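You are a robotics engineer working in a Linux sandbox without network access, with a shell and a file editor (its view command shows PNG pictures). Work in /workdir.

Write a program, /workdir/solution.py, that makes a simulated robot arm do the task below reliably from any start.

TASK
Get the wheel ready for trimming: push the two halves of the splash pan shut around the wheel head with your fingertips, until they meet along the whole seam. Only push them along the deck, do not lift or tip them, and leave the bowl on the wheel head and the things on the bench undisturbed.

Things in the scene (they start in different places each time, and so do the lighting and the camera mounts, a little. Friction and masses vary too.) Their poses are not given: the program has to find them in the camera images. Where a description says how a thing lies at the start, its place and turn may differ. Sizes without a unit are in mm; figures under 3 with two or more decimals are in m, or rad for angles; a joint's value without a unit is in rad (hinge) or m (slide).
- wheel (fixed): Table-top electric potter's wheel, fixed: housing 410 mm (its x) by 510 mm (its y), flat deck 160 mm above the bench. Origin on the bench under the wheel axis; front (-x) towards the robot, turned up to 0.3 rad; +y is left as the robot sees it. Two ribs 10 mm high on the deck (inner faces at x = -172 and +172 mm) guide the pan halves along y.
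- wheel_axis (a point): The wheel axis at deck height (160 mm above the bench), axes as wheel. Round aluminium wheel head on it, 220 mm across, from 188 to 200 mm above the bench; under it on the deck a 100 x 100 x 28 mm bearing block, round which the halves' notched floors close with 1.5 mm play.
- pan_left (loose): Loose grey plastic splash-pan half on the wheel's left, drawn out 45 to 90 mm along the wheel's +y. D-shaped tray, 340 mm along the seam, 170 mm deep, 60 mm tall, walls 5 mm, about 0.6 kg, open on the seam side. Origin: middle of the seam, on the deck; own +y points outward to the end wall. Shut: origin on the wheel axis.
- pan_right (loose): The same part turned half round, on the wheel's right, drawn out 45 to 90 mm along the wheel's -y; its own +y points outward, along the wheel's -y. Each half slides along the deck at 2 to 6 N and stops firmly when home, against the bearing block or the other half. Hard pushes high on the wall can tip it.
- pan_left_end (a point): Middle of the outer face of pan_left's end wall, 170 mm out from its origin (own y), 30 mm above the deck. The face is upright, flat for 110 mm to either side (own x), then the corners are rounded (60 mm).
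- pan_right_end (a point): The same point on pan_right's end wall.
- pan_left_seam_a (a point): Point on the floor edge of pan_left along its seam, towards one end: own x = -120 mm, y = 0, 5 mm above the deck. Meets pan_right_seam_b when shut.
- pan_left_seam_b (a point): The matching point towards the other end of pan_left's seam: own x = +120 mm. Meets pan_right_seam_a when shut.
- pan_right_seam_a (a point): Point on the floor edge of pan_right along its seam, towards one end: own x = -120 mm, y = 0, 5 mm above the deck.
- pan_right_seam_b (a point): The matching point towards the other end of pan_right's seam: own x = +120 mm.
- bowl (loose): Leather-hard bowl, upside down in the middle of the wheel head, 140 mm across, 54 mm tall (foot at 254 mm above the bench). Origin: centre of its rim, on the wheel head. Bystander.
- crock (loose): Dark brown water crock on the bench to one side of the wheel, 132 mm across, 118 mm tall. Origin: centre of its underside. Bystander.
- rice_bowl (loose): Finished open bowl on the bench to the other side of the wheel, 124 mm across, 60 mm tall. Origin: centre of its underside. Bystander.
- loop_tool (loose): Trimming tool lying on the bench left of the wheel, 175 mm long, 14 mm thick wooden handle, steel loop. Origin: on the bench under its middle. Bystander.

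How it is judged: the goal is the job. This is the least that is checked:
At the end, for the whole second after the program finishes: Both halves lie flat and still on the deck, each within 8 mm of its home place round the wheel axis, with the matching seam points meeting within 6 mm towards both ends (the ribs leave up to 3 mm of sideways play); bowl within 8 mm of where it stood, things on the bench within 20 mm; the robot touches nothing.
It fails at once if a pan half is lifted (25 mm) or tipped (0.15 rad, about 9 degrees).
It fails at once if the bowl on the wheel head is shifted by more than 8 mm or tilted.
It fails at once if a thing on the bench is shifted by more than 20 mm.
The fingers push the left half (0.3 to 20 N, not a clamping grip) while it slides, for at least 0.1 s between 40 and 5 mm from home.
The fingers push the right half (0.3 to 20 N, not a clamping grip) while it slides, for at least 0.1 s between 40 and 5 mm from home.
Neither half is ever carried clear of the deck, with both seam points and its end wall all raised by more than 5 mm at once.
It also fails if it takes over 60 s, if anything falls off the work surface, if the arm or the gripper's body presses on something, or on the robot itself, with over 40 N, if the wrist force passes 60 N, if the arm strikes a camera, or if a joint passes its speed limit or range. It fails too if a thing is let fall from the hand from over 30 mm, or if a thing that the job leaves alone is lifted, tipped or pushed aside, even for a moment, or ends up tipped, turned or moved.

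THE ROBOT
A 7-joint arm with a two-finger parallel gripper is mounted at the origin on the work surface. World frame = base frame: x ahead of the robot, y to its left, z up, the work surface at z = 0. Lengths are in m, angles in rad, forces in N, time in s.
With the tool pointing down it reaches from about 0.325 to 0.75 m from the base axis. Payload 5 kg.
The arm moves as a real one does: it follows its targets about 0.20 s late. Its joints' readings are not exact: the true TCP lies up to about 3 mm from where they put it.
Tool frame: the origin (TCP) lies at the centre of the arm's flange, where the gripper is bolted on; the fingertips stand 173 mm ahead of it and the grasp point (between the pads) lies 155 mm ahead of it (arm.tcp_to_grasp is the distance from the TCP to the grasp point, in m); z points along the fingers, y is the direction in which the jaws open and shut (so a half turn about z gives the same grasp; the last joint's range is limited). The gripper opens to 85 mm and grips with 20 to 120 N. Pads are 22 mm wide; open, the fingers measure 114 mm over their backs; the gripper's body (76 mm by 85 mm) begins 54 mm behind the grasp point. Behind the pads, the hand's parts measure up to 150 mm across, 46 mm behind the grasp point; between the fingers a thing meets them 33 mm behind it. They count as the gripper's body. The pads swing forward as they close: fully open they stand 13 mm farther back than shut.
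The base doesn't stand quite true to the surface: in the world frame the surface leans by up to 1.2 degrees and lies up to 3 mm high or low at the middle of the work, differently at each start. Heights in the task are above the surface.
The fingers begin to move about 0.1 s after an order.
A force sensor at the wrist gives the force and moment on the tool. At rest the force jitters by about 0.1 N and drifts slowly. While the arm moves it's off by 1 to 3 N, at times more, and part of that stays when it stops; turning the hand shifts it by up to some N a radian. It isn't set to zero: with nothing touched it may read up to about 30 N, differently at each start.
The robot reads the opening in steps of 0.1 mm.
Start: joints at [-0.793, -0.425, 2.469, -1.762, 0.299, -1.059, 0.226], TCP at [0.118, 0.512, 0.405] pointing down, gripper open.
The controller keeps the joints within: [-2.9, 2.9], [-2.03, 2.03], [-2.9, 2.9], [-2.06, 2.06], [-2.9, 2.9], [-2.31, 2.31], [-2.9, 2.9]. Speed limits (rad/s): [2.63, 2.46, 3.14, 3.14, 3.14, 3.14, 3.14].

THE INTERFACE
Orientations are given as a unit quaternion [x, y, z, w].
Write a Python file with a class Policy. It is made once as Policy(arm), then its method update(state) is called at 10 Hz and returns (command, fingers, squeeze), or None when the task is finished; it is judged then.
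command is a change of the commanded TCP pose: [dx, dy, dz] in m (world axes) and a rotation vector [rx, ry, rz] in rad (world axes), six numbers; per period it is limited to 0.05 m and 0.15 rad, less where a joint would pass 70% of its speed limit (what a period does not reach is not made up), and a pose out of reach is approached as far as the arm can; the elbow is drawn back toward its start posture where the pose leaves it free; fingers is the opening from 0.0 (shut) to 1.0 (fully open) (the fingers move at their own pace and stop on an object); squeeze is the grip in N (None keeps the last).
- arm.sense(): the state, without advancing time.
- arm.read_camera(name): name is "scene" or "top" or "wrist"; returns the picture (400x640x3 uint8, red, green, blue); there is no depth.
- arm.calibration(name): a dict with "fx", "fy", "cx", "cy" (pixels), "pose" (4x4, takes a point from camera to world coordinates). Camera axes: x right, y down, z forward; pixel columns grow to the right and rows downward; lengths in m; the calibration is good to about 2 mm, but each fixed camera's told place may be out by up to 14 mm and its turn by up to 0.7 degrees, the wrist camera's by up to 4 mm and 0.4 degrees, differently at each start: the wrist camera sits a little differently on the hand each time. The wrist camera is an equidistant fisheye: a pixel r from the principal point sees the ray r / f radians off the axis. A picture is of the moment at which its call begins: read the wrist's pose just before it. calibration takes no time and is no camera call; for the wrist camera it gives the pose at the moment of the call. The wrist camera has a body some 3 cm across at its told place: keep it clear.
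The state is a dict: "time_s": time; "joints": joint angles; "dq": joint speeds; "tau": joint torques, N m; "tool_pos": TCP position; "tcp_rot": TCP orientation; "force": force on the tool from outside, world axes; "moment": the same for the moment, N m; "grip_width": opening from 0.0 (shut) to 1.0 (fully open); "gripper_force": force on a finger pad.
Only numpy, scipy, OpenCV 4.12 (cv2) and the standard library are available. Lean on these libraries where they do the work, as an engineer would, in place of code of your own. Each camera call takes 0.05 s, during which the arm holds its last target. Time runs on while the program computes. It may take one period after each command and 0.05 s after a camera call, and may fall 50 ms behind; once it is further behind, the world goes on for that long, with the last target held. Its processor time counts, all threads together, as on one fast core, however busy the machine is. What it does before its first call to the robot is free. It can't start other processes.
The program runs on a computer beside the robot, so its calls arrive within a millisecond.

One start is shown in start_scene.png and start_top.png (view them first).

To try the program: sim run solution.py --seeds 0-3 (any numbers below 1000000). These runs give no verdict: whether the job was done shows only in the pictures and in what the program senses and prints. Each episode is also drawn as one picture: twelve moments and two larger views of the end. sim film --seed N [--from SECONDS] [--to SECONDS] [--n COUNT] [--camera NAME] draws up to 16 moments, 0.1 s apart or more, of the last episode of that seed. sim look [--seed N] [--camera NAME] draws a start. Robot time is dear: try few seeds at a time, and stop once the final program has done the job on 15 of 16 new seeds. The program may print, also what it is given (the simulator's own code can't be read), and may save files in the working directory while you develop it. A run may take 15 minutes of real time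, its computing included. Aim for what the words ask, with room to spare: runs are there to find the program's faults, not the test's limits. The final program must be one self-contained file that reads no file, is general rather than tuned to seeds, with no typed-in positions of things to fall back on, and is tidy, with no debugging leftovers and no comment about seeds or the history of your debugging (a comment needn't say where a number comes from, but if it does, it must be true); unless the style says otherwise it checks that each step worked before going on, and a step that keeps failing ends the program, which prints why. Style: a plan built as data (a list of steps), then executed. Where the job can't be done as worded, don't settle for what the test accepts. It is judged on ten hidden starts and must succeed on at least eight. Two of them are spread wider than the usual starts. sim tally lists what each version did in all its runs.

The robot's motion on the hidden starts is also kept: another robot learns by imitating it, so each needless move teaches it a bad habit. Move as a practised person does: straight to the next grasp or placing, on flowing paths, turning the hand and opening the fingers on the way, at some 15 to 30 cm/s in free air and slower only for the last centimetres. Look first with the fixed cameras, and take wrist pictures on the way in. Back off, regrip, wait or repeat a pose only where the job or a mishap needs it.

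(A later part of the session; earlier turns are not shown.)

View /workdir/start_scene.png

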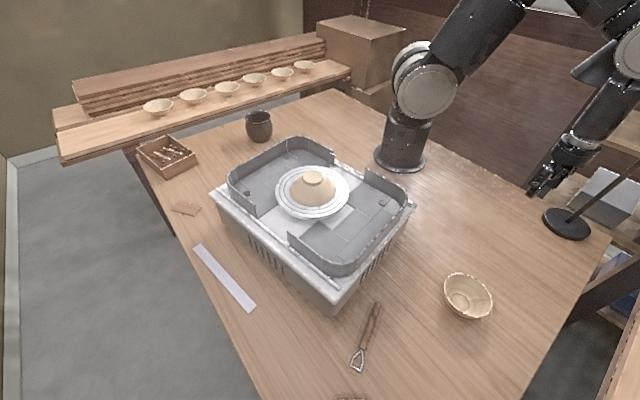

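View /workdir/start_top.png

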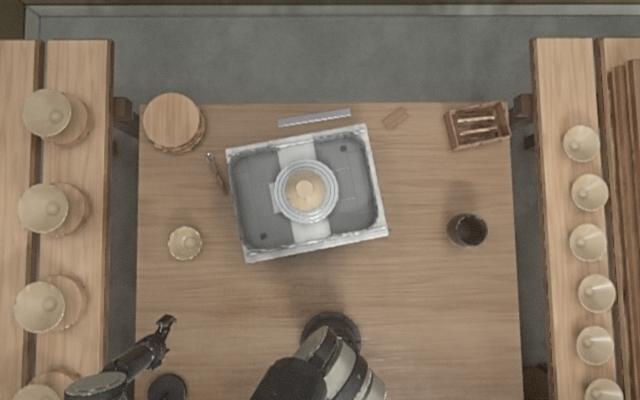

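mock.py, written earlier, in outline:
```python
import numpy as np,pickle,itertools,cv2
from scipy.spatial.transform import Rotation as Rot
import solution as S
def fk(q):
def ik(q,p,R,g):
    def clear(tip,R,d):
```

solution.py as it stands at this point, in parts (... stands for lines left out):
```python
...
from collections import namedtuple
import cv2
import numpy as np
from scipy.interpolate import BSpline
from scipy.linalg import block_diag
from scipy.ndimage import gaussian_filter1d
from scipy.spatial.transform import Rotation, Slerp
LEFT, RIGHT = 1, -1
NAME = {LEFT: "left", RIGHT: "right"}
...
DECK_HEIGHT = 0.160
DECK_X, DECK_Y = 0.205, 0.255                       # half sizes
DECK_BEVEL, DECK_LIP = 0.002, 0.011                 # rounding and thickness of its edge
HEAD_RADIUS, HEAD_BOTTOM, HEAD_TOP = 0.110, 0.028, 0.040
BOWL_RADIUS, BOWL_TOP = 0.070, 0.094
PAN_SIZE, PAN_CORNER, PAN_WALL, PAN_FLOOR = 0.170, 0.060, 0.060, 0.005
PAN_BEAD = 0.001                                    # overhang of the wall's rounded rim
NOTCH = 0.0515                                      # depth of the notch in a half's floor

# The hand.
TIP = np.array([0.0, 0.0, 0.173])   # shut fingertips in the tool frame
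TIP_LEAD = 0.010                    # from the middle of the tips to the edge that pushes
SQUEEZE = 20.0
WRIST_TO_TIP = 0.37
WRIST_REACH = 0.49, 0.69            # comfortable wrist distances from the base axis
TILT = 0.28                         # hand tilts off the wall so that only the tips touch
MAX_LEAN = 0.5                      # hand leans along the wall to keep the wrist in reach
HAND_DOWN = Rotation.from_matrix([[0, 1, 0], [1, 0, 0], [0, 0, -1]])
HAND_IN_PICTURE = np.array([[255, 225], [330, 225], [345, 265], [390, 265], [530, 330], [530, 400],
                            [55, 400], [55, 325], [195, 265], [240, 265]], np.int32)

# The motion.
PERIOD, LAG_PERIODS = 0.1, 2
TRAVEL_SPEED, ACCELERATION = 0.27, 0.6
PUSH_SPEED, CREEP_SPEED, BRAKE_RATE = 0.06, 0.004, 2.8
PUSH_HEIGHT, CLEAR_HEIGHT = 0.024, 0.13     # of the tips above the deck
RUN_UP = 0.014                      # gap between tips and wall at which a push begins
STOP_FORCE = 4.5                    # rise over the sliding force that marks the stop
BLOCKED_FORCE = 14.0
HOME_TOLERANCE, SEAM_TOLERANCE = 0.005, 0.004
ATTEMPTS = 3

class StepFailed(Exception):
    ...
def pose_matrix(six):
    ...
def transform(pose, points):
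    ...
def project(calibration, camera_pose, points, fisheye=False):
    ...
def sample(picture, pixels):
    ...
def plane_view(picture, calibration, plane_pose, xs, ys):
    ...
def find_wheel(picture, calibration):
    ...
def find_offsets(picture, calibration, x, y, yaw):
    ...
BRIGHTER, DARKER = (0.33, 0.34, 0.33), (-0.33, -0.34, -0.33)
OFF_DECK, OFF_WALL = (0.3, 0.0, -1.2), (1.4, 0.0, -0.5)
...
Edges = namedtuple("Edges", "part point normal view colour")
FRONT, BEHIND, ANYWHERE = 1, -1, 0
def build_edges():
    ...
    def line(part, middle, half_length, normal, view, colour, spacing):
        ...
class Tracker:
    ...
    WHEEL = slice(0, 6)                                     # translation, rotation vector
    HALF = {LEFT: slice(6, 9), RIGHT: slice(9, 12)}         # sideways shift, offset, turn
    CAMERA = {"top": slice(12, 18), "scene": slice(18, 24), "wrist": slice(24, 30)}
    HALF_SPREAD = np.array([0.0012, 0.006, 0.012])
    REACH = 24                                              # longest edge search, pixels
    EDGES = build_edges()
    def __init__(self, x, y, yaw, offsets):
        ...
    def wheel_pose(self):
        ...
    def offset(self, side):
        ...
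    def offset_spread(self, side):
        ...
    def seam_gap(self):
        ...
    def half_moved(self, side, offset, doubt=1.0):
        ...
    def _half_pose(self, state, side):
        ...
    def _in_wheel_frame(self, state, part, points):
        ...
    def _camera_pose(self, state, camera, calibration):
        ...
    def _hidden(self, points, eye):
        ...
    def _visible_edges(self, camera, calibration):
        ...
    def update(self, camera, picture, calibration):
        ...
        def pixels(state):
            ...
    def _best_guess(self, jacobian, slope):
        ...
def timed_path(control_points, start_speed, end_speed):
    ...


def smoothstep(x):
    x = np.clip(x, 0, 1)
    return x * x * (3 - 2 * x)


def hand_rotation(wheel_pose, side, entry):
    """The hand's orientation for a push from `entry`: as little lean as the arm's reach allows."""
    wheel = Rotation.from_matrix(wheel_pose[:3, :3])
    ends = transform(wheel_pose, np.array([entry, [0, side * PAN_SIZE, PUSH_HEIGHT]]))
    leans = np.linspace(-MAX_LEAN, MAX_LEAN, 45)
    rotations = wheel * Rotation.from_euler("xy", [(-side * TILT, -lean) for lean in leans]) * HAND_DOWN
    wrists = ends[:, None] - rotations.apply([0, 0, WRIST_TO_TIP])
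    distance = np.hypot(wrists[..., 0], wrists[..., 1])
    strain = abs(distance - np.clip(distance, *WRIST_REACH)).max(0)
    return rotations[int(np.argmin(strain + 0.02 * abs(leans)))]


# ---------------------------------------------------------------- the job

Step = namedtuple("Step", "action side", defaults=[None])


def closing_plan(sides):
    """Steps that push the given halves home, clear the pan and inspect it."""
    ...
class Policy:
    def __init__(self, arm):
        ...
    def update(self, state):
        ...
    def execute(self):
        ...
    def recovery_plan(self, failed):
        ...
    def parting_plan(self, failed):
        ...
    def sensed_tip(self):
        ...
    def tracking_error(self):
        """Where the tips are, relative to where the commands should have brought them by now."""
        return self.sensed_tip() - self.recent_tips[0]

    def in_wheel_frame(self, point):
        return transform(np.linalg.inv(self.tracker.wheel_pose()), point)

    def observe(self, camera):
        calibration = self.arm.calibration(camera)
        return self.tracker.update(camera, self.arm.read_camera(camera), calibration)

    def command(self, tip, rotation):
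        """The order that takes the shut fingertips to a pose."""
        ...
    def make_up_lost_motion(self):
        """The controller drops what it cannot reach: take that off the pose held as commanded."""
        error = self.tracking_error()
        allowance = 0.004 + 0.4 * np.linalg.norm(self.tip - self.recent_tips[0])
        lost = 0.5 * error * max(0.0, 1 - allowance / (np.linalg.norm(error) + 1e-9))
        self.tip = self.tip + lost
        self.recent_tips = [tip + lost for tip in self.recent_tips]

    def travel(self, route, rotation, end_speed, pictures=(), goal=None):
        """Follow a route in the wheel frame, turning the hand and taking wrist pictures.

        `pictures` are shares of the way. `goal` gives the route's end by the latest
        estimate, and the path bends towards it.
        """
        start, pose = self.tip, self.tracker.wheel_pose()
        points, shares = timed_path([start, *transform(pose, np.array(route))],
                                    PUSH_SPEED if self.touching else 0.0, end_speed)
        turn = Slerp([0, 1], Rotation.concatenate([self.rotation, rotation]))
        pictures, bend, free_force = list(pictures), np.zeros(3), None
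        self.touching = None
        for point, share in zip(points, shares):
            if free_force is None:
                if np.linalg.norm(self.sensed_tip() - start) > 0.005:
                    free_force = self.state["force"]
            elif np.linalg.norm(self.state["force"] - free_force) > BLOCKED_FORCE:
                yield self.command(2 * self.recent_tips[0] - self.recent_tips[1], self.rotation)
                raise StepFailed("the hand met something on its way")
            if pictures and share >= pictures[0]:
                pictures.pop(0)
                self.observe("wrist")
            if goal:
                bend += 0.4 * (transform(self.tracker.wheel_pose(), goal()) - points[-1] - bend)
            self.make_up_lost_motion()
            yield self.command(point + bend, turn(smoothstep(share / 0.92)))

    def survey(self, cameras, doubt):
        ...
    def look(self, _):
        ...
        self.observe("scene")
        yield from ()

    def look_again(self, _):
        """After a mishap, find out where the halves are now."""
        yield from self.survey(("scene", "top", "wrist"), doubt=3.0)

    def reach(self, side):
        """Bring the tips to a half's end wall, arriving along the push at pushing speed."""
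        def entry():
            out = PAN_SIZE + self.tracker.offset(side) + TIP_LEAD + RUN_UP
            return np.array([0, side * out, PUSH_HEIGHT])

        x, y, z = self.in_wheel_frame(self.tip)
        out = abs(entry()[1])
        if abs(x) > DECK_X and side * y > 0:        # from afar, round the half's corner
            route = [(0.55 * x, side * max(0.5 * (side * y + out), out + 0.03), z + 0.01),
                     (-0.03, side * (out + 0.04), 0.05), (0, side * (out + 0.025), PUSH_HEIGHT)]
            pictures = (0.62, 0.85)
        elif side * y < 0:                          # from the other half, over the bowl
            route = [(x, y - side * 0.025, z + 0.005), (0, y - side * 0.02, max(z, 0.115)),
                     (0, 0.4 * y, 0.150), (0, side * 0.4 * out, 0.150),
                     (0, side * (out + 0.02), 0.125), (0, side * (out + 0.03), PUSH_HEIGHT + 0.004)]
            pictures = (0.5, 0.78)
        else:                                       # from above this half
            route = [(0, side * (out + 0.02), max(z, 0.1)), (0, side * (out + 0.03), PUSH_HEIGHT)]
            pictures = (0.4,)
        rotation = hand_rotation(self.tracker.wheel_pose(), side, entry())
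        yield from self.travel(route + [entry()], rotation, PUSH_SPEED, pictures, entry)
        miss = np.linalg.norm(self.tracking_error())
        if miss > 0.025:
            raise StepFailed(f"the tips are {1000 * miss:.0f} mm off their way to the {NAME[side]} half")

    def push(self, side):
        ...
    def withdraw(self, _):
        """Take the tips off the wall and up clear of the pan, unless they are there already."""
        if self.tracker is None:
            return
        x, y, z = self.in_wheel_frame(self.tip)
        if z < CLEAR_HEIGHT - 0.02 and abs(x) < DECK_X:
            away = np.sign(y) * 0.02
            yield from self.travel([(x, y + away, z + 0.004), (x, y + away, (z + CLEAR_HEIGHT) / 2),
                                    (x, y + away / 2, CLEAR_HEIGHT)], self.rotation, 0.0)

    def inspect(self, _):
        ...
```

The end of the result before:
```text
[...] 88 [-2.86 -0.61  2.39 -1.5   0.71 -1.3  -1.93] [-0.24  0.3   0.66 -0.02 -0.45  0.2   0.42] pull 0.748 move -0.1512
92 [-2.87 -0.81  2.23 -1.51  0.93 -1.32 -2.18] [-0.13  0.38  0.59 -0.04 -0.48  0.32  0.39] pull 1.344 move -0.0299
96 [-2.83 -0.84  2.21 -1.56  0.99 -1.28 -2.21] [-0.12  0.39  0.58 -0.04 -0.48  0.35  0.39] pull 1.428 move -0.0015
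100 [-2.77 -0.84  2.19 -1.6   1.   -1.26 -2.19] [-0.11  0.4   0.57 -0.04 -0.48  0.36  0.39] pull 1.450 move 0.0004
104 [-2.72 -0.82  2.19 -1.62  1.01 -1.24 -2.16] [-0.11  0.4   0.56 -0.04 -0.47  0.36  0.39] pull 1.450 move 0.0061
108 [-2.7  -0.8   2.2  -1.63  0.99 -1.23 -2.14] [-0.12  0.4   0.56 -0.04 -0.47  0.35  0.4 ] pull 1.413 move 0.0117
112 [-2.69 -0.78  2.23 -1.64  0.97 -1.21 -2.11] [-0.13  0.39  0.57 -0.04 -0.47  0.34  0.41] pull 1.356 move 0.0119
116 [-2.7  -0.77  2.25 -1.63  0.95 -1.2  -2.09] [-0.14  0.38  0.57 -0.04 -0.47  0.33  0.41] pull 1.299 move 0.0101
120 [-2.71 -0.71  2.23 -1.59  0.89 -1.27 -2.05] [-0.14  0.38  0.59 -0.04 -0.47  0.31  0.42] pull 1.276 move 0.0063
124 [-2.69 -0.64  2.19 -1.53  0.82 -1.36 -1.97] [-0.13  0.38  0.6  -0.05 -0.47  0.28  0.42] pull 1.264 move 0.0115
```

```bash
cd /workdir; cat > ex.py <<'E'
import numpy as np,cv2,sys,itertools
from scipy.spatial.transform import Rotation as Rot,Slerp
from mock import fk,q0,lim,vl,ax,off
import solution as S
np.set_printoptions(precision=2,suppress=True,linewidth=220)
def joints_xyz(q):
    R=np.eye(3);p=np.zeros(3);P=[]
    for i in range(7): R=R@cv2.Rodrigues(ax[i]*q[i])[0];p=p+R@off[i];P.append(p)
    return np.array(P)
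def ik(q,p,R,g=.012):
    J=fk(q)[2]; qs=q; q=q+(np.eye(7)-np.linalg.pinv(J)@J)@(q0-q)*g
    for it in range(12):
        a,B,J=fk(q); e=np.r_[p-a,cv2.Rodrigues(R@B.T)[0].ravel()]
        if np.linalg.norm(e)<1e-4 and (abs(q)<=lim).all(): break
        d=J.T@np.linalg.solve(J@J.T+4e-4*np.eye(6),e)
        J=J*~((abs(q)>=lim-1e-9)&(d*q>0))
        q=np.clip(q+J.T@np.linalg.solve(J@J.T+4e-4*np.eye(6),e),-lim,lim)
    return q,np.linalg.norm(e[:3])
if __name__=='__main__':
  S.TILT=.12
  for (x,y,yaw,dl,dr) in ((.568,-.133,.11,.072,.086),(.56,0,0,.07,.07),(.552,.128,-.115,.053,.045),(.54,-.128,-.26,.08,.076)):
   print(x,y,yaw)
   for rm,zt in itertools.product((.50,.47,.44,.41),(.15,.19)):
    W=S.pose_matrix([x,y,.16,0,0,yaw]); w=lambda *p:S.transform(W,np.array(p)); Wr=Rot.from_euler('z',yaw)
    q=q0; p,R,_=fk(q); tip=p+R@S.TIP; R=Rot.from_matrix(R); Q=[q]; E=[]
    def run(pts,rots,keys):
        global q,tip,R
        P,sh=S.timed_path([tip]+pts,.06,.06); sl=Slerp(keys,Rot.concatenate([R]+rots))
        for tip,s in zip(P,sh):
            R=sl(s); q,e=ik(q,tip-R.apply(S.TIP),R.as_matrix()); Q.append(q);E.append(e)
    oL,oR=.194+dl,.194+dr
    RL=S.hand_rotation(W,1,np.array([0,oL,.027])); RR=S.hand_rotation(W,-1,np.array([0,-oR,.027]))
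    run([w(-.25,oL+.05,.08),w(0,oL+.03,.03),w(0,oL,.027)],[RL],[0,1]); run([w(0,.18,.027)],[R],[0,1]); n=len(Q)
    mid=w(0,0,zt); 
    lean=np.arcsin((np.hypot(*mid[:2])-rm)/.37); az=np.arctan2(y,x)
    RM=Rot.from_rotvec(lean*np.array([np.sin(az),-np.cos(az),0]))*Wr*S.HAND_DOWN
    run([w(0,.205,.03),w(0,.2,.115),w(0,.07,zt),w(0,-.4*oR,zt),w(0,-oR-.01,.125),w(0,-oR-.015,.03),w(0,-oR,.027)],[RM,RR],[0,.45,1]); qe=q
    run([w(0,-.18,.027)],[R],[0,1]); Q=np.array(Q)[n:]
    print(' ',rm,zt,f'lean {lean:.2f}',qe,'J1min',Q[:,0].min().round(2),'J4min',Q[:,3].min().round(2),'v',(abs(np.diff(Q,axis=0))*10/vl).max().round(2),'err',np.round(max(E)*1e3),'elbow',joints_xyz(qe)[2])
E
OMP_NUM_THREADS=1 python3 ex.py
```

```text
0.568 -0.133 0.11
  0.5 0.15 lean 0.23 [-2.9  -0.49  2.75 -1.48  0.61 -0.73 -2.52] J1min -2.9 J4min -1.78 v 5.91 err 378.0 elbow [ 0.21 -0.15  0.75]
  0.5 0.19 lean 0.23 [-1.25  0.85  1.17 -1.23 -0.56 -1.3  -1.93] J1min -2.9 J4min -1.74 v 7.48 err 376.0 elbow [ 0.19 -0.33  0.58]
  0.47 0.15 lean 0.31 [-2.9  -1.7   1.32 -1.2   1.88 -1.8  -2.9 ] J1min -2.9 J4min -1.92 v 6.72 err 528.0 elbow [0.44 0.02 0.4 ]
  0.47 0.19 lean 0.31 [-2.9  -1.48  1.83 -1.33  1.38 -1.7  -2.9 ] J1min -2.9 J4min -2.01 v 5.34 err 350.0 elbow [ 0.43 -0.03  0.49]
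  0.44 0.15 lean 0.40 [-2.9  -1.05  2.28 -1.23  1.01 -1.22 -2.9 ] J1min -2.9 J4min -2.06 v 6.43 err 216.0 elbow [ 0.36 -0.09  0.64]
  0.44 0.19 lean 0.40 [-1.4   0.95  1.49 -1.33 -0.78 -1.4  -1.77] J1min -2.17 J4min -1.99 v 1.26 err 24.0 elbow [ 0.17 -0.37  0.53]
  0.41 0.15 lean 0.49 [-1.2   0.83  1.08 -1.19 -0.5  -1.28 -1.98] J1min -2.9 J4min -2.06 v 10.04 err 453.0 elbow [ 0.19 -0.32  0.58]
  0.41 0.19 lean 0.49 [-2.9  -1.19  1.62 -1.19  1.68 -1.45 -2.9 ] J1min -2.9 J4min -2.06 v 4.74 err 404.0 elbow [ 0.37 -0.03  0.61]
0.56 0 0
  0.5 0.15 lean 0.16 [-2.89 -0.82  2.49 -1.3   0.61 -1.24 -2.05] J1min -2.9 J4min -1.77 v 0.36 err 0.0 elbow [ 0.31 -0.12  0.69]
  0.5 0.19 lean 0.16 [-2.89 -0.82  2.49 -1.3   0.61 -1.24 -2.05] J1min -2.9 J4min -1.68 v 0.36 err 0.0 elbow [ 0.31 -0.11  0.69]
  0.47 0.15 lean 0.25 [-2.89 -0.82  2.49 -1.3   0.61 -1.24 -2.04] J1min -2.9 J4min -1.92 v 0.48 err 0.0 elbow [ 0.31 -0.12  0.69]
  0.47 0.19 lean 0.25 [-2.89 -0.82  2.49 -1.3   0.61 -1.24 -2.04] J1min -2.9 J4min -1.83 v 0.55 err 0.0 elbow [ 0.31 -0.12  0.69]
  0.44 0.15 lean 0.33 [-2.89 -0.82  2.49 -1.3   0.61 -1.24 -2.04] J1min -2.9 J4min -2.06 v 0.99 err 0.0 elbow [ 0.31 -0.12  0.69]
  0.44 0.19 lean 0.33 [-1.27  0.85  1.54 -1.56 -0.73 -1.53 -1.31] J1min -1.99 J4min -1.98 v 0.48 err 0.0 elbow [ 0.21 -0.33  0.57]
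  0.41 0.15 lean 0.42 [-2.89 -0.82  2.5  -1.3   0.61 -1.24 -2.04] J1min -2.9 J4min -2.06 v 1.24 err 16.0 elbow [ 0.31 -0.12  0.69]
  0.41 0.19 lean 0.42 [-1.25  0.82  1.48 -1.54 -0.7  -1.5  -1.34] J1min -1.98 J4min -2.06 v 1.05 err 0.0 elbow [ 0.21 -0.32  0.58]
0.552 0.128 -0.115
  0.5 0.15 lean 0.18 [-2.55 -0.52  2.61 -1.72  0.45 -0.99 -1.6 ] J1min -2.56 J4min -1.78 v 0.32 err 0.0 elbow [ 0.25 -0.07  0.75]
  0.5 0.19 lean 0.18 [-2.54 -0.53  2.59 -1.72  0.47 -0.99 -1.61] J1min -2.55 J4min -1.75 v 0.33 err 0.0 elbow [ 0.25 -0.06  0.75]
  0.47 0.15 lean 0.26 [-2.53 -0.54  2.56 -1.72  0.49 -0.99 -1.63] J1min -2.53 J4min -1.92 v 0.46 err 0.0 elbow [ 0.25 -0.06  0.75]
  0.47 0.19 lean 0.26 [-1.25  0.59  1.59 -1.93 -0.52 -1.21 -0.95] J1min -1.85 J4min -1.95 v 0.52 err 0.0 elbow [ 0.21 -0.26  0.66]
  0.44 0.15 lean 0.35 [-1.27  0.62  1.63 -1.94 -0.54 -1.24 -0.92] J1min -1.84 J4min -2.06 v 0.82 err 0.0 elbow [ 0.21 -0.27  0.65]
  0.44 0.19 lean 0.35 [-1.31  0.69  1.74 -1.95 -0.6  -1.3  -0.84] J1min -1.84 J4min -1.99 v 0.77 err 0.0 elbow [ 0.21 -0.3   0.63]
  0.41 0.15 lean 0.44 [-2.56 -0.52  2.61 -1.72  0.45 -0.99 -1.6 ] J1min -2.56 J4min -2.06 v 1.41 err 14.0 elbow [ 0.25 -0.07  0.75]
  0.41 0.19 lean 0.44 [-1.25  0.59  1.59 -1.93 -0.52 -1.22 -0.94] J1min -1.85 J4min -2.06 v 1.49 err 0.0 elbow [ 0.21 -0.26  0.66]
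0.54 -0.128 -0.26
  0.5 0.15 lean 0.15 [-2.9  -1.34  1.5  -1.32  1.54 -1.64 -2.67] J1min -2.9 J4min -1.76 v 3.44 err 116.0 elbow [ 0.4  -0.01  0.55]
  0.5 0.19 lean 0.15 [-2.9  -0.89  2.04 -1.39  1.01 -1.29 -2.35] J1min -2.9 J4min -1.68 v 2.2 err 138.0 elbow [ 0.3  -0.08  0.7 ]
  0.47 0.15 lean 0.23 [-2.9  -0.65  2.49 -1.5   0.53 -1.01 -2.11] J1min -2.9 J4min -1.93 v 1.83 err 121.0 elbow [ 0.25 -0.13  0.73]
  0.47 0.19 lean 0.23 [-2.9  -1.06  2.02 -1.36  1.03 -1.32 -2.5 ] J1min -2.9 J4min -1.84 v 1.13 err 114.0 elbow [ 0.35 -0.07  0.64]
  0.44 0.15 lean 0.32 [-1.52  0.8   1.49 -1.58 -0.68 -1.47 -1.32] J1min -2.2 J4min -2.06 v 0.85 err 0.0 elbow [ 0.12 -0.36  0.59]
  0.44 0.19 lean 0.32 [-1.56  0.85  1.58 -1.6  -0.73 -1.52 -1.27] J1min -2.2 J4min -1.98 v 0.61 err 0.0 elbow [ 0.12 -0.38  0.57]
  0.41 0.15 lean 0.40 [-2.9  -1.41  1.41 -1.34  1.61 -1.71 -2.71] J1min -2.9 J4min -2.06 v 2.81 err 92.0 elbow [0.41 0.   0.52]
  0.41 0.19 lean 0.40 [-1.54  0.82  1.52 -1.59 -0.7  -1.49 -1.3 ] J1min -2.2 J4min -2.06 v 1.04 err 0.0 elbow [ 0.12 -0.37  0.58]
```

```bash
cd /workdir; cat > opt.py <<'E'
import numpy as np,sys
from scipy.spatial.transform import Rotation as Rot,Slerp
from scipy.optimize import differential_evolution
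from ex import ik,fk,q0,vl
import solution as S
S.TILT=.12
np.set_printoptions(precision=3,suppress=True,linewidth=220)
CASES=((.568,-.14,.11,.072),(.56,0,0,.07),(.56,.14,-.28,.085),(.53,.15,.3,.085),(.53,-.13,.3,.05),(.6,-.1,-.3,.08))
def approach(v,case,g=.012):
    x,y,yaw,d=case; W=S.pose_matrix([x,y,.16,0,0,yaw]); w=lambda *p:S.transform(W,np.array(p))
    q=q0; p,R,_=fk(q); tip=p+R@S.TIP; R=Rot.from_matrix(R); o=.194+d
    RL=S.hand_rotation(W,1,np.array([0,o,.027]))
    P,sh=S.timed_path([tip,v[:3],w(v[3],o+v[5],v[4]),w(0,o+.025,.03),w(0,o,.027)],0,.06)
    sl=Slerp([0,1],Rot.concatenate([R,RL])); Q=[q];E=[];Rs=[R]
    for t,s in zip(P,sh):
        b=S.smoothstep(s/v[8])*S.smoothstep((.97-s)/(.97-v[8]))
        R=Rot.from_rotvec(b*np.array([v[6],v[7],0]))*sl(S.smoothstep(s/.92)); q,e=ik(q,t-R.apply(S.TIP),R.as_matrix(),g);Q.append(q);E.append(e);Rs.append(R)
    L=S.transform(np.linalg.inv(W),P); c=np.maximum(np.c_[abs(L[:,0]),L[:,1]-d]-.11,0); cl=np.hypot(np.maximum(np.linalg.norm(c,axis=1)-.06,0),np.maximum(L[:,2]-.06,0))[np.hypot(L[:,0],L[:,2]-.027)>.04].min()
    Rs=Rot.concatenate(Rs)
    return np.array(Q),max(E),np.linalg.norm(np.diff(np.r_[[tip],P],axis=0),axis=1).sum()-np.linalg.norm(P[-1]-tip),cl,(Rs[1:]*Rs[:-1].inv()).magnitude()
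def cost(v,show=False):
    c=0
    for case in CASES:
        Q,e,extra,cl,rot=approach(v,case,.02); sp=(abs(np.diff(Q,axis=0))*10/vl).max()
        c+=extra+.15*rot.sum()+2*max(0,.3-Q[-1,1])+3*max(0,-1.93-Q[:,3].min())+max(0,sp-.5)+20*e+10*max(0,.04-cl)
        if show: print(case,Q[-1],f'J4min {Q[:,3].min():.2f} v {sp:.2f} err {e:.3f} extra {extra:.3f} clear {cl:.3f} rot {rot.sum():.2f} {rot.max():.3f} n {len(Q)}')
    return c/len(CASES)
if __name__=='__main__':
    r=differential_evolution(cost,[(.1,.4),(.25,.55),(.25,.45),(-.25,0),(.05,.22),(-.12,.06),(-.1,.45),(-.45,.1),(.25,.7)],popsize=8,maxiter=70,workers=4,updating='deferred',polish=False,seed=1,tol=0)
    print(repr(r.x),r.fun); cost(r.x,True)
E
time OMP_NUM_THREADS=1 OPENBLAS_NUM_THREADS=1 python3 opt.py
```

```text
array([ 0.307,  0.354,  0.422, -0.015,  0.091,  0.035,  0.252,  0.099,  0.588]) 0.37186968714467356
(0.568, -0.14, 0.11, 0.072) [-0.653  0.709  1.651 -1.902 -0.779 -1.478 -0.477] J4min -1.91 v 0.50 err 0.000 extra 0.082 clear 0.071 rot 0.65 0.049 n 29
(0.56, 0, 0, 0.07) [-0.242  0.827  1.466 -1.56  -0.861 -1.615 -0.32 ] J4min -1.88 v 0.41 err 0.000 extra 0.098 clear 0.056 rot 0.59 0.050 n 28
(0.56, 0.14, -0.28, 0.085) [ 0.238  0.972  1.239 -1.338 -1.381 -1.637  0.183] J4min -1.88 v 0.79 err 0.000 extra 0.120 clear 0.040 rot 0.67 0.060 n 30
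(0.53, 0.15, 0.3, 0.085) [ 0.057  0.804  1.459 -1.591 -0.838 -1.591 -0.305] J4min -1.88 v 0.48 err 0.000 extra 0.146 clear 0.049 rot 0.79 0.066 n 25
(0.53, -0.13, 0.3, 0.05) [-0.586  0.36   1.367 -2.06  -0.465 -1.173 -0.868] J4min -2.06 v 0.82 err 0.000 extra 0.087 clear 0.074 rot 0.80 0.053 n 28
(0.6, -0.1, -0.3, 0.08) [-0.292  0.93   1.392 -1.31  -1.054 -1.667 -0.307] J4min -1.88 v 0.40 err 0.000 extra 0.082 clear 0.053 rot 0.51 0.043 n 33

real	11m39.585s
user	42m17.325s
sys	0m0.386s
```

```bash
cd /workdir; python3 - <<'E'
s=open('solution.py').read()
s=s.replace("TILT = 0.28  ","TILT = 0.12  ").replace("TIP_LEAD = 0.010  ","TIP_LEAD = 0.0105 ").replace("CLEAR_HEIGHT = 0.024, 0.13","CLEAR_HEIGHT = 0.027, 0.13")
s=s.replace("WRIST_REACH = 0.49, 0.69 ","WRIST_REACH = 0.54, 0.69 ")
s=s.replace("# The motion.\n","""# The arm. With the shoulder tipped as at the start, joint 1's limit keeps the wrist from going
# far to the right. An arc that takes the wrist high and near the base tips it the other way.
RIGHTWARD, RIGHTWARD_LIMIT = np.array([0.24, -0.97, 0.0]), 0.38
ARC_PULL = np.array([0.19, -0.16, 0.19])    # the arc's first control point, from the start
ARC_SWING = np.array([0.25, 0.10, 0.0])     # the hand's extra turn at the height of the arc

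# The motion.
""")
a=s.index('def hand_rotation'); b=s.index('# ---------------------------------------------------------------- the job')
s=s[:a]+'''def wrist_place(tip, rotation):
    return tip - rotation.apply([0, 0, WRIST_TO_TIP])


def hand_rotation(wheel_pose, side, entry):
    """The hand's orientation for a push from `entry`: as little lean as the arm's reach allows."""
    wheel = Rotation.from_matrix(wheel_pose[:3, :3])
    ends = transform(wheel_pose, np.array([entry, [0, side * PAN_SIZE, PUSH_HEIGHT]]))
    leans = np.linspace(-MAX_LEAN, MAX_LEAN, 41)
    rotations = wheel * Rotation.from_euler("xy", [(-side * TILT, -lean) for lean in leans]) * HAND_DOWN
    distance = np.linalg.norm(wrist_place(ends[:, None], rotations)[..., :2], axis=-1)
    strain = abs(distance - np.clip(distance, *WRIST_REACH)).max(0)
    return rotations[int(np.argmin(strain + 0.02 * abs(leans)))]


'''+s[b:]
s=s.replace("def travel(self, route, rotation, end_speed, pictures=(), goal=None):","def travel(self, route, rotation, end_speed, pictures=(), goal=None, swing=(0, 0, 0)):")
s=s.replace("estimate, and the path bends towards it.\n","estimate, and the path bends towards it. `swing` is a passing extra turn of the hand.\n")
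s=s.replace("""            yield self.command(point + bend, turn(smoothstep(share / 0.92)))
""","""            passing = smoothstep(share / 0.59) * smoothstep((0.97 - share) / 0.38)
            yield self.command(point + bend, Rotation.from_rotvec(np.multiply(swing, passing))
                               * turn(smoothstep(share / 0.92)))
""")
s=s.replace("allowance = 0.004 + 0.4 *","allowance = 0.005 + 0.25 *")
a=s.index('    def reach(self'); b=s.index('        miss = np')
s=s[:a]+'''    def reach(self, side):
        """Bring the tips to a half's end wall, arriving along the push at pushing speed."""
        x, y, z = self.in_wheel_frame(self.tip)
        out, swing = abs(self.entry(side)[1]), (0, 0, 0)
        last_bend = (0, side * (out + 0.022), PUSH_HEIGHT + 0.003)
        if x < -DECK_X and self.shoulder_must_tip():    # from the start, on the high arc
            route = [self.in_wheel_frame(self.tip + ARC_PULL), (-0.015, side * (out + 0.035), 0.09)]
            pictures, swing = (0.6, 0.85), ARC_SWING
        elif x < -DECK_X:                               # from the start, round the half's corner
            route = [(0.55 * x, side * max(0.5 * (side * y + out), out + 0.03), z + 0.01),
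                     (-0.03, side * (out + 0.04), 0.05)]
            pictures = (0.6, 0.85)
        elif side * y < 0:                              # from the other half, over the bowl
            route = [(x, y - side * 0.025, z + 0.005), (0, y - side * 0.02, max(z, 0.115)),
                     (0, 0.4 * y, 0.150), (0, side * 0.4 * out, 0.150), (0, side * (out + 0.022), 0.125)]
            pictures = (0.5, 0.75)
        else:                                           # from above this half
            route = [(0, side * (out + 0.02), max(z, 0.1))]
            pictures = (0.4,)
        yield from self.travel(route + [last_bend, self.entry(side)], self.push_rotation(side),
                               PUSH_SPEED, pictures, lambda: self.entry(side), swing)
'''+s[b:]
s=s.replace('''    def observe(self, camera):''','''    def entry(self, side):
        """Where a push on a half begins, in the wheel frame."""
        return np.array([0, side * (PAN_SIZE + self.tracker.offset(side) + TIP_LEAD + RUN_UP), PUSH_HEIGHT])

    def push_rotation(self, side):
        return hand_rotation(self.tracker.wheel_pose(), side, self.entry(side))

    def shoulder_must_tip(self):
        """Whether the right half lies too far to the right for the shoulder's present posture."""
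        tip = transform(self.tracker.wheel_pose(), self.entry(RIGHT))
        wrist = wrist_place(tip, self.push_rotation(RIGHT))
        return self.state["joints"][1] < 0 and wrist @ RIGHTWARD > RIGHTWARD_LIMIT

    def observe(self, camera):''')
open('solution.py','w').write(s)
E
cat > dry.py <<'E'
import numpy as np,sys,io,contextlib
from multiprocessing import Pool
from scipy.spatial.transform import Rotation as Rot
import cv2, solution as S
from ex import ik,fk,q0,vl,lim,joints_xyz
np.set_printoptions(precision=2,suppress=True,linewidth=220)
PTS=[(sx*hx,sy*hy,-s) for s,hx,hy in((0,.011,.008),(.02,.011,.014),(.038,.0135,.018),(.048,.0195,.03),(.072,.038,.043),(.075,.0135,.065)) for sx in(-1,1) for sy in(-1,1)]
def run(a):
    (x,y,yaw,dl,dr),g=a; d={1:dl,-1:dr}
    P=S.Policy(None); P.tracker=S.Tracker(x,y,yaw,d); P.observe=lambda c:{1:0,-1:0,0:0}; P.plan=P.plan[1:-1]
    W=P.tracker.wheel_pose(); Wi=np.linalg.inv(W); Q=[q0]*3; loss=0; wall=1; bowl=1; body=1
    buf=io.StringIO()
    with contextlib.redirect_stdout(buf):
      for t in range(400):
        p,R,_=fk(Q[-3]); tip=S.transform(Wi,p+R@S.TIP); f=np.zeros(3); s=1 if tip[1]>0 else -1
        H=tip+np.array(PTS)@(Wi[:3,:3]@R).T
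        pushing=np.hypot(tip[0],tip[2]-.027)<.012
        if pushing and abs(tip[1])-.1805<d[s]: d[s]=max(abs(tip[1])-.1805,-.0015); f=W[:3,1]*s*(3+8e3*max(0,d[s]-abs(tip[1])+.1805))
        for k in(1,-1):
            c=np.maximum(np.c_[abs(H[:,0]),abs(k*H[:,1]-d[k])]-.11,0); h=np.hypot(np.maximum(abs(np.linalg.norm(c,axis=1)-.0575)-.0025,0),np.maximum(d[k]-k*H[:,1],0)); h=np.hypot(h,np.maximum(H[:,2]-.06,0))
            body=min(body,h[12:].min())
            if not pushing and d[k]>0.003: wall=min(wall,h.min())
        bowl=min(bowl,np.hypot(np.maximum(np.hypot(H[:,0],H[:,1])-.07,0),np.maximum(H[:,2]-.094,0)).min())
        r=P.update(dict(tool_pos=p,tcp_rot=Rot.from_matrix(R).as_quat(),force=f,joints=Q[-3]))
        if r is None: break
        c=r[0]; q=Q[-1]; p,R,_=fk(q); qn,_=ik(q,p+c[:3],cv2.Rodrigues(c[3:])[0]@R,g); qn=q+(qn-q)/max(1,(abs(qn-q)/(.07*vl)).max()); Q.append(qn); loss+=np.linalg.norm(fk(qn)[0]-p-c[:3])
    Q=np.array(Q); v=(abs(np.diff(Q,axis=0))*10/vl).max(); ez=min(joints_xyz(q)[2][2] for q in Q[::3])
    bad=loss>.012 or 'failed' in buf.getvalue() or v>.6 or (abs(Q)>lim-.05)[:,1:].any() or wall<.012
    return bad,f'{np.array(a[0])} g{g} t {t/10} fam {1+(Q[-1,1]>0)} J1 {Q[:,0].min():.2f} J2max {Q[:,1].max():.2f} J4 {Q[:,3].min():.2f} {Q[:,3].max():.2f} J5 {abs(Q[:,4]).max():.2f} J6 {Q[:,5].min():.2f} v {v:.2f} loss {loss*1e3:.0f} wall {wall*1e3:.0f} body {body*1e3:.0f} bowl {bowl*1e3:.0f} elbow z {ez:.2f} '+('FAILED' if 'failed' in buf.getvalue() else '')
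if __name__=='__main__':
    D=np.load('dist.npy')[:,:5]; rng=np.random.default_rng(0)
    wide=np.c_[rng.uniform(.5,.62,60),rng.uniform(-.19,.19,60),rng.uniform(-.38,.38,60),rng.uniform(.04,.095,(60,2))]
    for name,X in(('usual',D),('wide',wide)):
        R=Pool(4).map(run,[(c,g) for c in X for g in(.006,.02)]); print(name,sum(b for b,_ in R),'flagged of',len(R))
        for i,(b,t) in enumerate(R):
            if b or i%15==0: print('*' if b else ' ',t)
E
time OMP_NUM_THREADS=1 OPENBLAS_NUM_THREADS=1 python3 dry.py
```

```text
usual 0 flagged of 122
  [ 0.55  0.13 -0.11  0.05  0.04] g0.006 t 13.6 fam 1 J1 -2.62 J2max -0.32 J4 -1.77 -1.08 J5 0.42 J6 -1.30 v 0.26 loss 2 wall 27 body 13 bowl 48 elbow z 0.66 
  [ 0.58  0.09 -0.16  0.08  0.08] g0.02 t 14.9 fam 1 J1 -2.80 J2max -0.34 J4 -1.77 -1.08 J5 0.44 J6 -1.26 v 0.28 loss 2 wall 27 body 9 bowl 48 elbow z 0.65 
  [0.56 0.05 0.1  0.06 0.06] g0.006 t 14.3 fam 2 J1 -1.19 J2max 0.90 J4 -1.88 -1.44 J5 0.86 J6 -1.71 v 0.40 loss 2 wall 29 body 17 bowl 48 elbow z 0.55 
  [ 0.55 -0.03  0.06  0.09  0.05] g0.02 t 14.5 fam 2 J1 -1.29 J2max 0.91 J4 -1.89 -1.42 J5 0.81 J6 -1.74 v 0.44 loss 2 wall 27 body 17 bowl 49 elbow z 0.55 
  [ 0.55 -0.02  0.11  0.05  0.08] g0.006 t 14.4 fam 2 J1 -1.25 J2max 0.98 J4 -1.90 -1.29 J5 0.88 J6 -1.82 v 0.47 loss 2 wall 27 body 17 bowl 49 elbow z 0.52 
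  [ 0.57 -0.04  0.05  0.09  0.08] g0.02 t 15.2 fam 2 J1 -1.24 J2max 0.97 J4 -1.88 -1.23 J5 0.87 J6 -1.82 v 0.42 loss 2 wall 27 body 17 bowl 49 elbow z 0.52 
  [ 0.54 -0.06  0.26  0.07  0.08] g0.006 t 14.7 fam 2 J1 -1.35 J2max 1.04 J4 -1.94 -1.23 J5 0.93 J6 -1.76 v 0.44 loss 2 wall 27 body 12 bowl 49 elbow z 0.50 
  [ 0.56 -0.1   0.13  0.09  0.06] g0.02 t 14.6 fam 2 J1 -1.32 J2max 1.00 J4 -1.96 -1.20 J5 0.90 J6 -1.76 v 0.48 loss 2 wall 27 body 13 bowl 49 elbow z 0.51 
  [ 0.57 -0.13  0.11  0.07  0.09] g0.006 t 15.1 fam 2 J1 -1.52 J2max 1.07 J4 -1.94 -1.25 J5 0.95 J6 -1.64 v 0.50 loss 2 wall 27 body 7 bowl 49 elbow z 0.48 
wide 8 flagged of 120
  [ 0.58 -0.04 -0.12  0.09  0.05] g0.006 t 14.9 fam 2 J1 -1.35 J2max 0.91 J4 -1.87 -1.31 J5 0.94 J6 -1.76 v 0.37 loss 2 wall 27 body 17 bowl 49 elbow z 0.54 
* [ 0.5  -0.16  0.35  0.08  0.05] g0.006 t 14.1 fam 1 J1 -2.90 J2max -0.18 J4 -1.97 -1.18 J5 1.03 J6 -1.43 v 0.70 loss 685 wall 0 body 4 bowl 48 elbow z 0.70 FAILED
* [ 0.5  -0.16  0.35  0.08  0.05] g0.02 t 14.1 fam 1 J1 -2.90 J2max -0.18 J4 -1.97 -1.18 J5 1.03 J6 -1.43 v 0.70 loss 686 wall 0 body 4 bowl 48 elbow z 0.70 FAILED
  [ 0.59  0.17 -0.21  0.09  0.07] g0.02 t 15.0 fam 1 J1 -2.54 J2max -0.27 J4 -1.76 -0.97 J5 0.44 J6 -1.21 v 0.31 loss 2 wall 27 body 0 bowl 46 elbow z 0.60 
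  [ 0.52 -0.03 -0.07  0.05  0.06] g0.006 t 14.2 fam 2 J1 -1.50 J2max 0.85 J4 -1.89 -1.63 J5 0.80 J6 -1.64 v 0.46 loss 2 wall 29 body 17 bowl 48 elbow z 0.57 
  [0.58 0.01 0.26 0.09 0.07] g0.02 t 15.0 fam 2 J1 -1.16 J2max 1.00 J4 -1.89 -1.20 J5 0.90 J6 -1.74 v 0.44 loss 2 wall 27 body 13 bowl 48 elbow z 0.51 
  [ 0.58  0.16 -0.37  0.05  0.09] g0.006 t 15.0 fam 1 J1 -2.62 J2max -0.33 J4 -1.76 -0.93 J5 0.52 J6 -1.38 v 0.29 loss 2 wall 28 body 0 bowl 46 elbow z 0.60 
* [ 0.56 -0.13  0.34  0.09  0.08] g0.006 t 14.5 fam 1 J1 -2.90 J2max -0.22 J4 -1.94 -1.24 J5 1.25 J6 -1.39 v 0.70 loss 1167 wall 16 body 11 bowl 49 elbow z 0.71 FAILED
* [ 0.56 -0.13  0.34  0.09  0.08] g0.02 t 14.5 fam 1 J1 -2.90 J2max -0.22 J4 -1.94 -1.24 J5 1.07 J6 -1.32 v 0.70 loss 1127 wall 12 body 11 bowl 49 elbow z 0.71 FAILED
  [ 0.61  0.18 -0.28  0.07  0.06] g0.02 t 14.6 fam 1 J1 -2.51 J2max -0.34 J4 -1.76 -0.81 J5 0.44 J6 -1.28 v 0.26 loss 2 wall 27 body 0 bowl 46 elbow z 0.58 
  [ 0.61  0.01 -0.15  0.08  0.09] g0.006 t 15.5 fam 2 J1 -1.29 J2max 0.94 J4 -1.87 -1.26 J5 1.09 J6 -1.70 v 0.39 loss 2 wall 27 body 12 bowl 48 elbow z 0.54 
* [ 0.51 -0.17  0.29  0.09  0.06] g0.006 t 14.4 fam 1 J1 -2.90 J2max -0.17 J4 -1.98 -1.26 J5 1.10 J6 -1.39 v 0.70 loss 939 wall 4 body 6 bowl 48 elbow z 0.72 FAILED
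* [ 0.51 -0.17  0.29  0.09  0.06] g0.02 t 14.4 fam 1 J1 -2.90 J2max -0.17 J4 -1.98 -1.26 J5 1.02 J6 -1.39 v 0.70 loss 938 wall 4 body 6 bowl 48 elbow z 0.71 FAILED
* [ 0.53 -0.18  0.38  0.09  0.07] g0.006 t 14.5 fam 1 J1 -2.90 J2max -0.17 J4 -1.99 -1.26 J5 1.05 J6 -1.39 v 0.70 loss 1270 wall 18 body 5 bowl 47 elbow z 0.72 FAILED
* [ 0.53 -0.18  0.38  0.09  0.07] g0.02 t 14.5 fam 1 J1 -2.90 J2max -0.16 J4 -1.99 -1.26 J5 1.05 J6 -1.39 v 0.70 loss 1271 wall 18 body 5 bowl 47 elbow z 0.72 FAILED
  [ 0.61  0.08 -0.14  0.09  0.08] g0.02 t 15.1 fam 1 J1 -2.84 J2max -0.39 J4 -1.76 -1.12 J5 0.43 J6 -1.31 v 0.29 loss 2 wall 27 body 6 bowl 47 elbow z 0.65 

real	0m39.470s
user	2m23.688s
sys	0m0.273s
```

```bash
cd /workdir; python3 - <<'E'
s=open('solution.py').read()
s=s.replace("TILT = 0.12  ","TILT = 0.16  ").replace("0.54, 0.69 ","0.54, 0.72 ").replace("MAX_LEAN = 0.5 ","MAX_LEAN = 0.36").replace("MAX_LEAN, 41","MAX_LEAN, 37")
s=s.replace("""        if x < -DECK_X and self.shoulder_must_tip():    #""","""        if self.is_far() and self.shoulder_must_tip():  #""").replace("elif x < -DECK_X:                               #","elif self.is_far():                             #")
s=s.replace("and abs(x) < DECK_X:","and not self.is_far():")
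s=s.replace('''    def entry(self''','''    def is_far(self):
        """Whether the hand has yet to come to the wheel."""
        return np.hypot(*self.in_wheel_frame(self.tip)[:2]) > 0.4

    def entry(self''')
open('solution.py','w').write(s)
E
sed -i 's/or wall<.012/or wall<.012 or body<.004 or Q[:,3].max()>-.6/' dry.py
OMP_NUM_THREADS=1 OPENBLAS_NUM_THREADS=1 python3 dry.py
```

```text
usual 9 flagged of 122
  [ 0.55  0.13 -0.11  0.05  0.04] g0.006 t 13.6 fam 1 J1 -2.66 J2max -0.34 J4 -1.76 -0.86 J5 0.46 J6 -1.47 v 0.27 loss 2 wall 27 body 16 bowl 49 elbow z 0.63 
  [ 0.58  0.09 -0.16  0.08  0.08] g0.02 t 14.9 fam 1 J1 -2.84 J2max -0.37 J4 -1.77 -0.90 J5 0.47 J6 -1.37 v 0.29 loss 2 wall 27 body 12 bowl 48 elbow z 0.63 
* [ 0.57  0.07 -0.01  0.05  0.08] g0.006 t 14.5 fam 2 J1 -1.27 J2max 0.92 J4 -1.85 -1.28 J5 0.95 J6 -1.79 v 0.64 loss 2 wall 27 body 17 bowl 49 elbow z 0.54 
* [ 0.57  0.07 -0.01  0.05  0.08] g0.02 t 14.5 fam 2 J1 -1.28 J2max 0.92 J4 -1.85 -1.29 J5 0.96 J6 -1.79 v 0.70 loss 2 wall 27 body 17 bowl 49 elbow z 0.54 
* [0.54 0.08 0.05 0.05 0.09] g0.02 t 14.5 fam 2 J1 -1.31 J2max 0.86 J4 -1.86 -1.45 J5 0.88 J6 -1.72 v 0.61 loss 2 wall 27 body 17 bowl 49 elbow z 0.57 
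  [0.56 0.05 0.1  0.06 0.06] g0.006 t 14.4 fam 2 J1 -1.19 J2max 0.91 J4 -1.86 -1.40 J5 0.88 J6 -1.72 v 0.42 loss 2 wall 29 body 17 bowl 48 elbow z 0.55 
* [ 0.55  0.04 -0.19  0.05  0.08] g0.006 t 14.6 fam 2 J1 -1.50 J2max 0.95 J4 -1.94 -1.17 J5 0.98 J6 -1.84 v 0.62 loss 2 wall 27 body 17 bowl 49 elbow z 0.53 
* [ 0.55  0.04 -0.19  0.05  0.08] g0.02 t 14.6 fam 2 J1 -1.52 J2max 0.96 J4 -1.94 -1.17 J5 0.99 J6 -1.84 v 0.63 loss 2 wall 27 body 17 bowl 49 elbow z 0.53 
* [ 0.58  0.01 -0.22  0.09  0.05] g0.006 t 14.8 fam 2 J1 -1.43 J2max 1.00 J4 -1.85 -1.05 J5 1.11 J6 -1.85 v 0.66 loss 2 wall 27 body 15 bowl 49 elbow z 0.51 
* [ 0.58  0.01 -0.22  0.09  0.05] g0.02 t 14.8 fam 2 J1 -1.44 J2max 1.00 J4 -1.85 -1.05 J5 1.11 J6 -1.85 v 0.67 loss 2 wall 27 body 15 bowl 49 elbow z 0.51 
* [0.55 0.06 0.07 0.08 0.09] g0.02 t 15.1 fam 2 J1 -1.25 J2max 0.90 J4 -1.86 -1.39 J5 0.91 J6 -1.74 v 0.64 loss 2 wall 27 body 17 bowl 49 elbow z 0.55 
* [ 0.6  -0.   -0.3   0.07  0.06] g0.02 t 14.7 fam 2 J1 -1.46 J2max 1.01 J4 -1.85 -1.05 J5 1.16 J6 -1.83 v 0.60 loss 2 wall 27 body 13 bowl 49 elbow z 0.51 
  [ 0.55 -0.03  0.06  0.09  0.05] g0.02 t 14.5 fam 2 J1 -1.29 J2max 0.94 J4 -1.87 -1.38 J5 0.83 J6 -1.76 v 0.40 loss 2 wall 27 body 17 bowl 49 elbow z 0.54 
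  [ 0.55 -0.02  0.11  0.05  0.08] g0.006 t 14.4 fam 2 J1 -1.25 J2max 1.00 J4 -1.88 -1.24 J5 0.86 J6 -1.84 v 0.43 loss 2 wall 27 body 17 bowl 49 elbow z 0.51 
  [ 0.57 -0.04  0.05  0.09  0.08] g0.02 t 15.2 fam 2 J1 -1.24 J2max 0.99 J4 -1.87 -1.18 J5 0.86 J6 -1.84 v 0.38 loss 2 wall 27 body 17 bowl 49 elbow z 0.51 
  [ 0.54 -0.06  0.26  0.07  0.08] g0.006 t 14.7 fam 2 J1 -1.24 J2max 1.07 J4 -1.97 -0.98 J5 0.98 J6 -1.93 v 0.42 loss 2 wall 27 body 15 bowl 49 elbow z 0.48 
  [ 0.56 -0.1   0.13  0.09  0.06] g0.02 t 14.6 fam 2 J1 -1.24 J2max 1.05 J4 -1.95 -0.97 J5 0.96 J6 -1.93 v 0.45 loss 2 wall 27 body 17 bowl 49 elbow z 0.49 
  [ 0.57 -0.13  0.11  0.07  0.09] g0.006 t 15.1 fam 2 J1 -1.43 J2max 1.09 J4 -1.94 -1.03 J5 0.96 J6 -1.79 v 0.47 loss 2 wall 27 body 10 bowl 49 elbow z 0.47 
wide 23 flagged of 120
  [ 0.58 -0.04 -0.12  0.09  0.05] g0.006 t 14.9 fam 2 J1 -1.36 J2max 0.93 J4 -1.85 -1.26 J5 0.97 J6 -1.80 v 0.41 loss 2 wall 27 body 17 bowl 49 elbow z 0.54 
* [ 0.59  0.17 -0.21  0.09  0.07] g0.006 t 15.0 fam 1 J1 -2.59 J2max -0.30 J4 -1.76 -0.60 J5 0.47 J6 -1.46 v 0.29 loss 2 wall 27 body 4 bowl 47 elbow z 0.56 
* [ 0.59  0.17 -0.21  0.09  0.07] g0.02 t 15.0 fam 1 J1 -2.59 J2max -0.30 J4 -1.76 -0.60 J5 0.47 J6 -1.46 v 0.28 loss 2 wall 27 body 4 bowl 47 elbow z 0.56 
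* [0.6  0.05 0.07 0.06 0.05] g0.02 t 14.1 fam 2 J1 -1.12 J2max 0.94 J4 -1.85 -1.30 J5 0.97 J6 -1.78 v 0.65 loss 2 wall 27 body 17 bowl 49 elbow z 0.53 
* [ 0.59 -0.   -0.16  0.07  0.08] g0.006 t 15.1 fam 2 J1 -1.37 J2max 0.99 J4 -1.85 -1.09 J5 1.04 J6 -1.87 v 0.62 loss 2 wall 27 body 17 bowl 49 elbow z 0.52 
* [ 0.59 -0.   -0.16  0.07  0.08] g0.02 t 15.1 fam 2 J1 -1.38 J2max 0.99 J4 -1.85 -1.09 J5 1.05 J6 -1.87 v 0.64 loss 2 wall 27 body 17 bowl 49 elbow z 0.51 
  [ 0.52 -0.03 -0.07  0.05  0.06] g0.006 t 14.2 fam 2 J1 -1.50 J2max 0.86 J4 -1.88 -1.60 J5 0.81 J6 -1.64 v 0.42 loss 2 wall 29 body 17 bowl 48 elbow z 0.57 
  [0.58 0.01 0.26 0.09 0.07] g0.02 t 15.0 fam 2 J1 -1.09 J2max 1.05 J4 -1.88 -1.00 J5 0.94 J6 -1.88 v 0.41 loss 2 wall 29 body 15 bowl 49 elbow z 0.49 
* [ 0.62  0.08 -0.35  0.07  0.08] g0.006 t 15.2 fam 1 J1 -2.79 J2max -0.35 J4 -1.76 -0.75 J5 0.47 J6 -1.37 v 0.29 loss 2 wall 27 body 4 bowl 47 elbow z 0.59 
* [ 0.62  0.08 -0.35  0.07  0.08] g0.02 t 15.2 fam 1 J1 -2.79 J2max -0.35 J4 -1.76 -0.75 J5 0.48 J6 -1.37 v 0.28 loss 2 wall 27 body 4 bowl 47 elbow z 0.59 
* [ 0.58  0.16 -0.37  0.05  0.09] g0.006 t 15.0 fam 1 J1 -2.65 J2max -0.34 J4 -1.76 -0.57 J5 0.54 J6 -1.51 v 0.28 loss 2 wall 29 body 4 bowl 47 elbow z 0.56 
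* [ 0.58  0.16 -0.37  0.05  0.09] g0.02 t 15.0 fam 1 J1 -2.64 J2max -0.34 J4 -1.76 -0.57 J5 0.54 J6 -1.51 v 0.28 loss 2 wall 29 body 4 bowl 47 elbow z 0.56 
* [ 0.56 -0.13  0.34  0.09  0.08] g0.006 t 15.3 fam 2 J1 -1.46 J2max 1.16 J4 -1.97 -0.86 J5 0.99 J6 -1.78 v 0.39 loss 2 wall 27 body 3 bowl 49 elbow z 0.44 
* [ 0.56 -0.13  0.34  0.09  0.08] g0.02 t 15.3 fam 2 J1 -1.44 J2max 1.14 J4 -1.97 -0.85 J5 0.95 J6 -1.77 v 0.39 loss 2 wall 27 body 3 bowl 49 elbow z 0.45 
* [ 0.61  0.18 -0.28  0.07  0.06] g0.006 t 14.6 fam 1 J1 -2.55 J2max -0.35 J4 -1.76 -0.23 J5 0.47 J6 -1.67 v 0.43 loss 2 wall 27 body 4 bowl 47 elbow z 0.51 
* [ 0.61  0.18 -0.28  0.07  0.06] g0.02 t 14.6 fam 1 J1 -2.55 J2max -0.35 J4 -1.76 -0.23 J5 0.47 J6 -1.67 v 0.43 loss 2 wall 27 body 4 bowl 47 elbow z 0.51 
* [ 0.61  0.01 -0.15  0.08  0.09] g0.006 t 15.5 fam 2 J1 -1.30 J2max 1.00 J4 -1.85 -1.05 J5 1.12 J6 -1.84 v 0.65 loss 2 wall 27 body 15 bowl 49 elbow z 0.51 
* [ 0.61  0.01 -0.15  0.08  0.09] g0.02 t 15.5 fam 2 J1 -1.31 J2max 1.00 J4 -1.85 -1.06 J5 1.12 J6 -1.84 v 0.70 loss 2 wall 27 body 15 bowl 49 elbow z 0.51 
* [0.6  0.09 0.01 0.09 0.09] g0.006 t 8.1 fam 1 J1 -1.91 J2max 0.06 J4 -1.85 -0.90 J5 0.43 J6 -1.43 v 0.70 loss 6 wall 30 body 12 bowl 80 elbow z 0.63 FAILED
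* [0.6  0.09 0.01 0.09 0.09] g0.02 t 15.7 fam 1 J1 -2.90 J2max 0.06 J4 -1.85 -0.90 J5 0.54 J6 -1.43 v 0.70 loss 6 wall 26 body 15 bowl 48 elbow z 0.63 
* [ 0.59  0.04 -0.12  0.07  0.08] g0.006 t 15.1 fam 2 J1 -1.31 J2max 1.00 J4 -1.84 -1.05 J5 1.09 J6 -1.86 v 0.63 loss 2 wall 27 body 16 bowl 49 elbow z 0.51 
* [ 0.59  0.04 -0.12  0.07  0.08] g0.02 t 15.1 fam 1 J1 -2.90 J2max 0.06 J4 -1.84 -0.87 J5 0.58 J6 -1.48 v 0.70 loss 4 wall 27 body 16 bowl 49 elbow z 0.63 
* [ 0.53 -0.18  0.38  0.09  0.07] g0.006 t 15.0 fam 2 J1 -1.50 J2max 1.18 J4 -1.97 -0.78 J5 1.01 J6 -1.85 v 0.40 loss 2 wall 28 body 4 bowl 48 elbow z 0.44 
* [ 0.53 -0.18  0.38  0.09  0.07] g0.02 t 15.0 fam 2 J1 -1.49 J2max 1.16 J4 -1.97 -0.78 J5 0.98 J6 -1.84 v 0.40 loss 2 wall 27 body 4 bowl 48 elbow z 0.44 
  [ 0.61  0.08 -0.14  0.09  0.08] g0.02 t 15.1 fam 1 J1 -2.88 J2max -0.42 J4 -1.76 -0.91 J5 0.46 J6 -1.33 v 0.28 loss 2 wall 27 body 10 bowl 48 elbow z 0.62 
* [ 0.6  -0.16  0.35  0.06  0.07] g0.006 t 14.8 fam 2 J1 -1.37 J2max 1.31 J4 -1.98 -0.46 J5 1.34 J6 -1.97 v 0.70 loss 33 wall 10 body 3 bowl 49 elbow z 0.39 
* [ 0.6  -0.16  0.35  0.06  0.07] g0.02 t 14.8 fam 2 J1 -1.36 J2max 1.27 J4 -1.98 -0.46 J5 1.34 J6 -1.97 v 0.70 loss 33 wall 11 body 3 bowl 49 elbow z 0.40
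```

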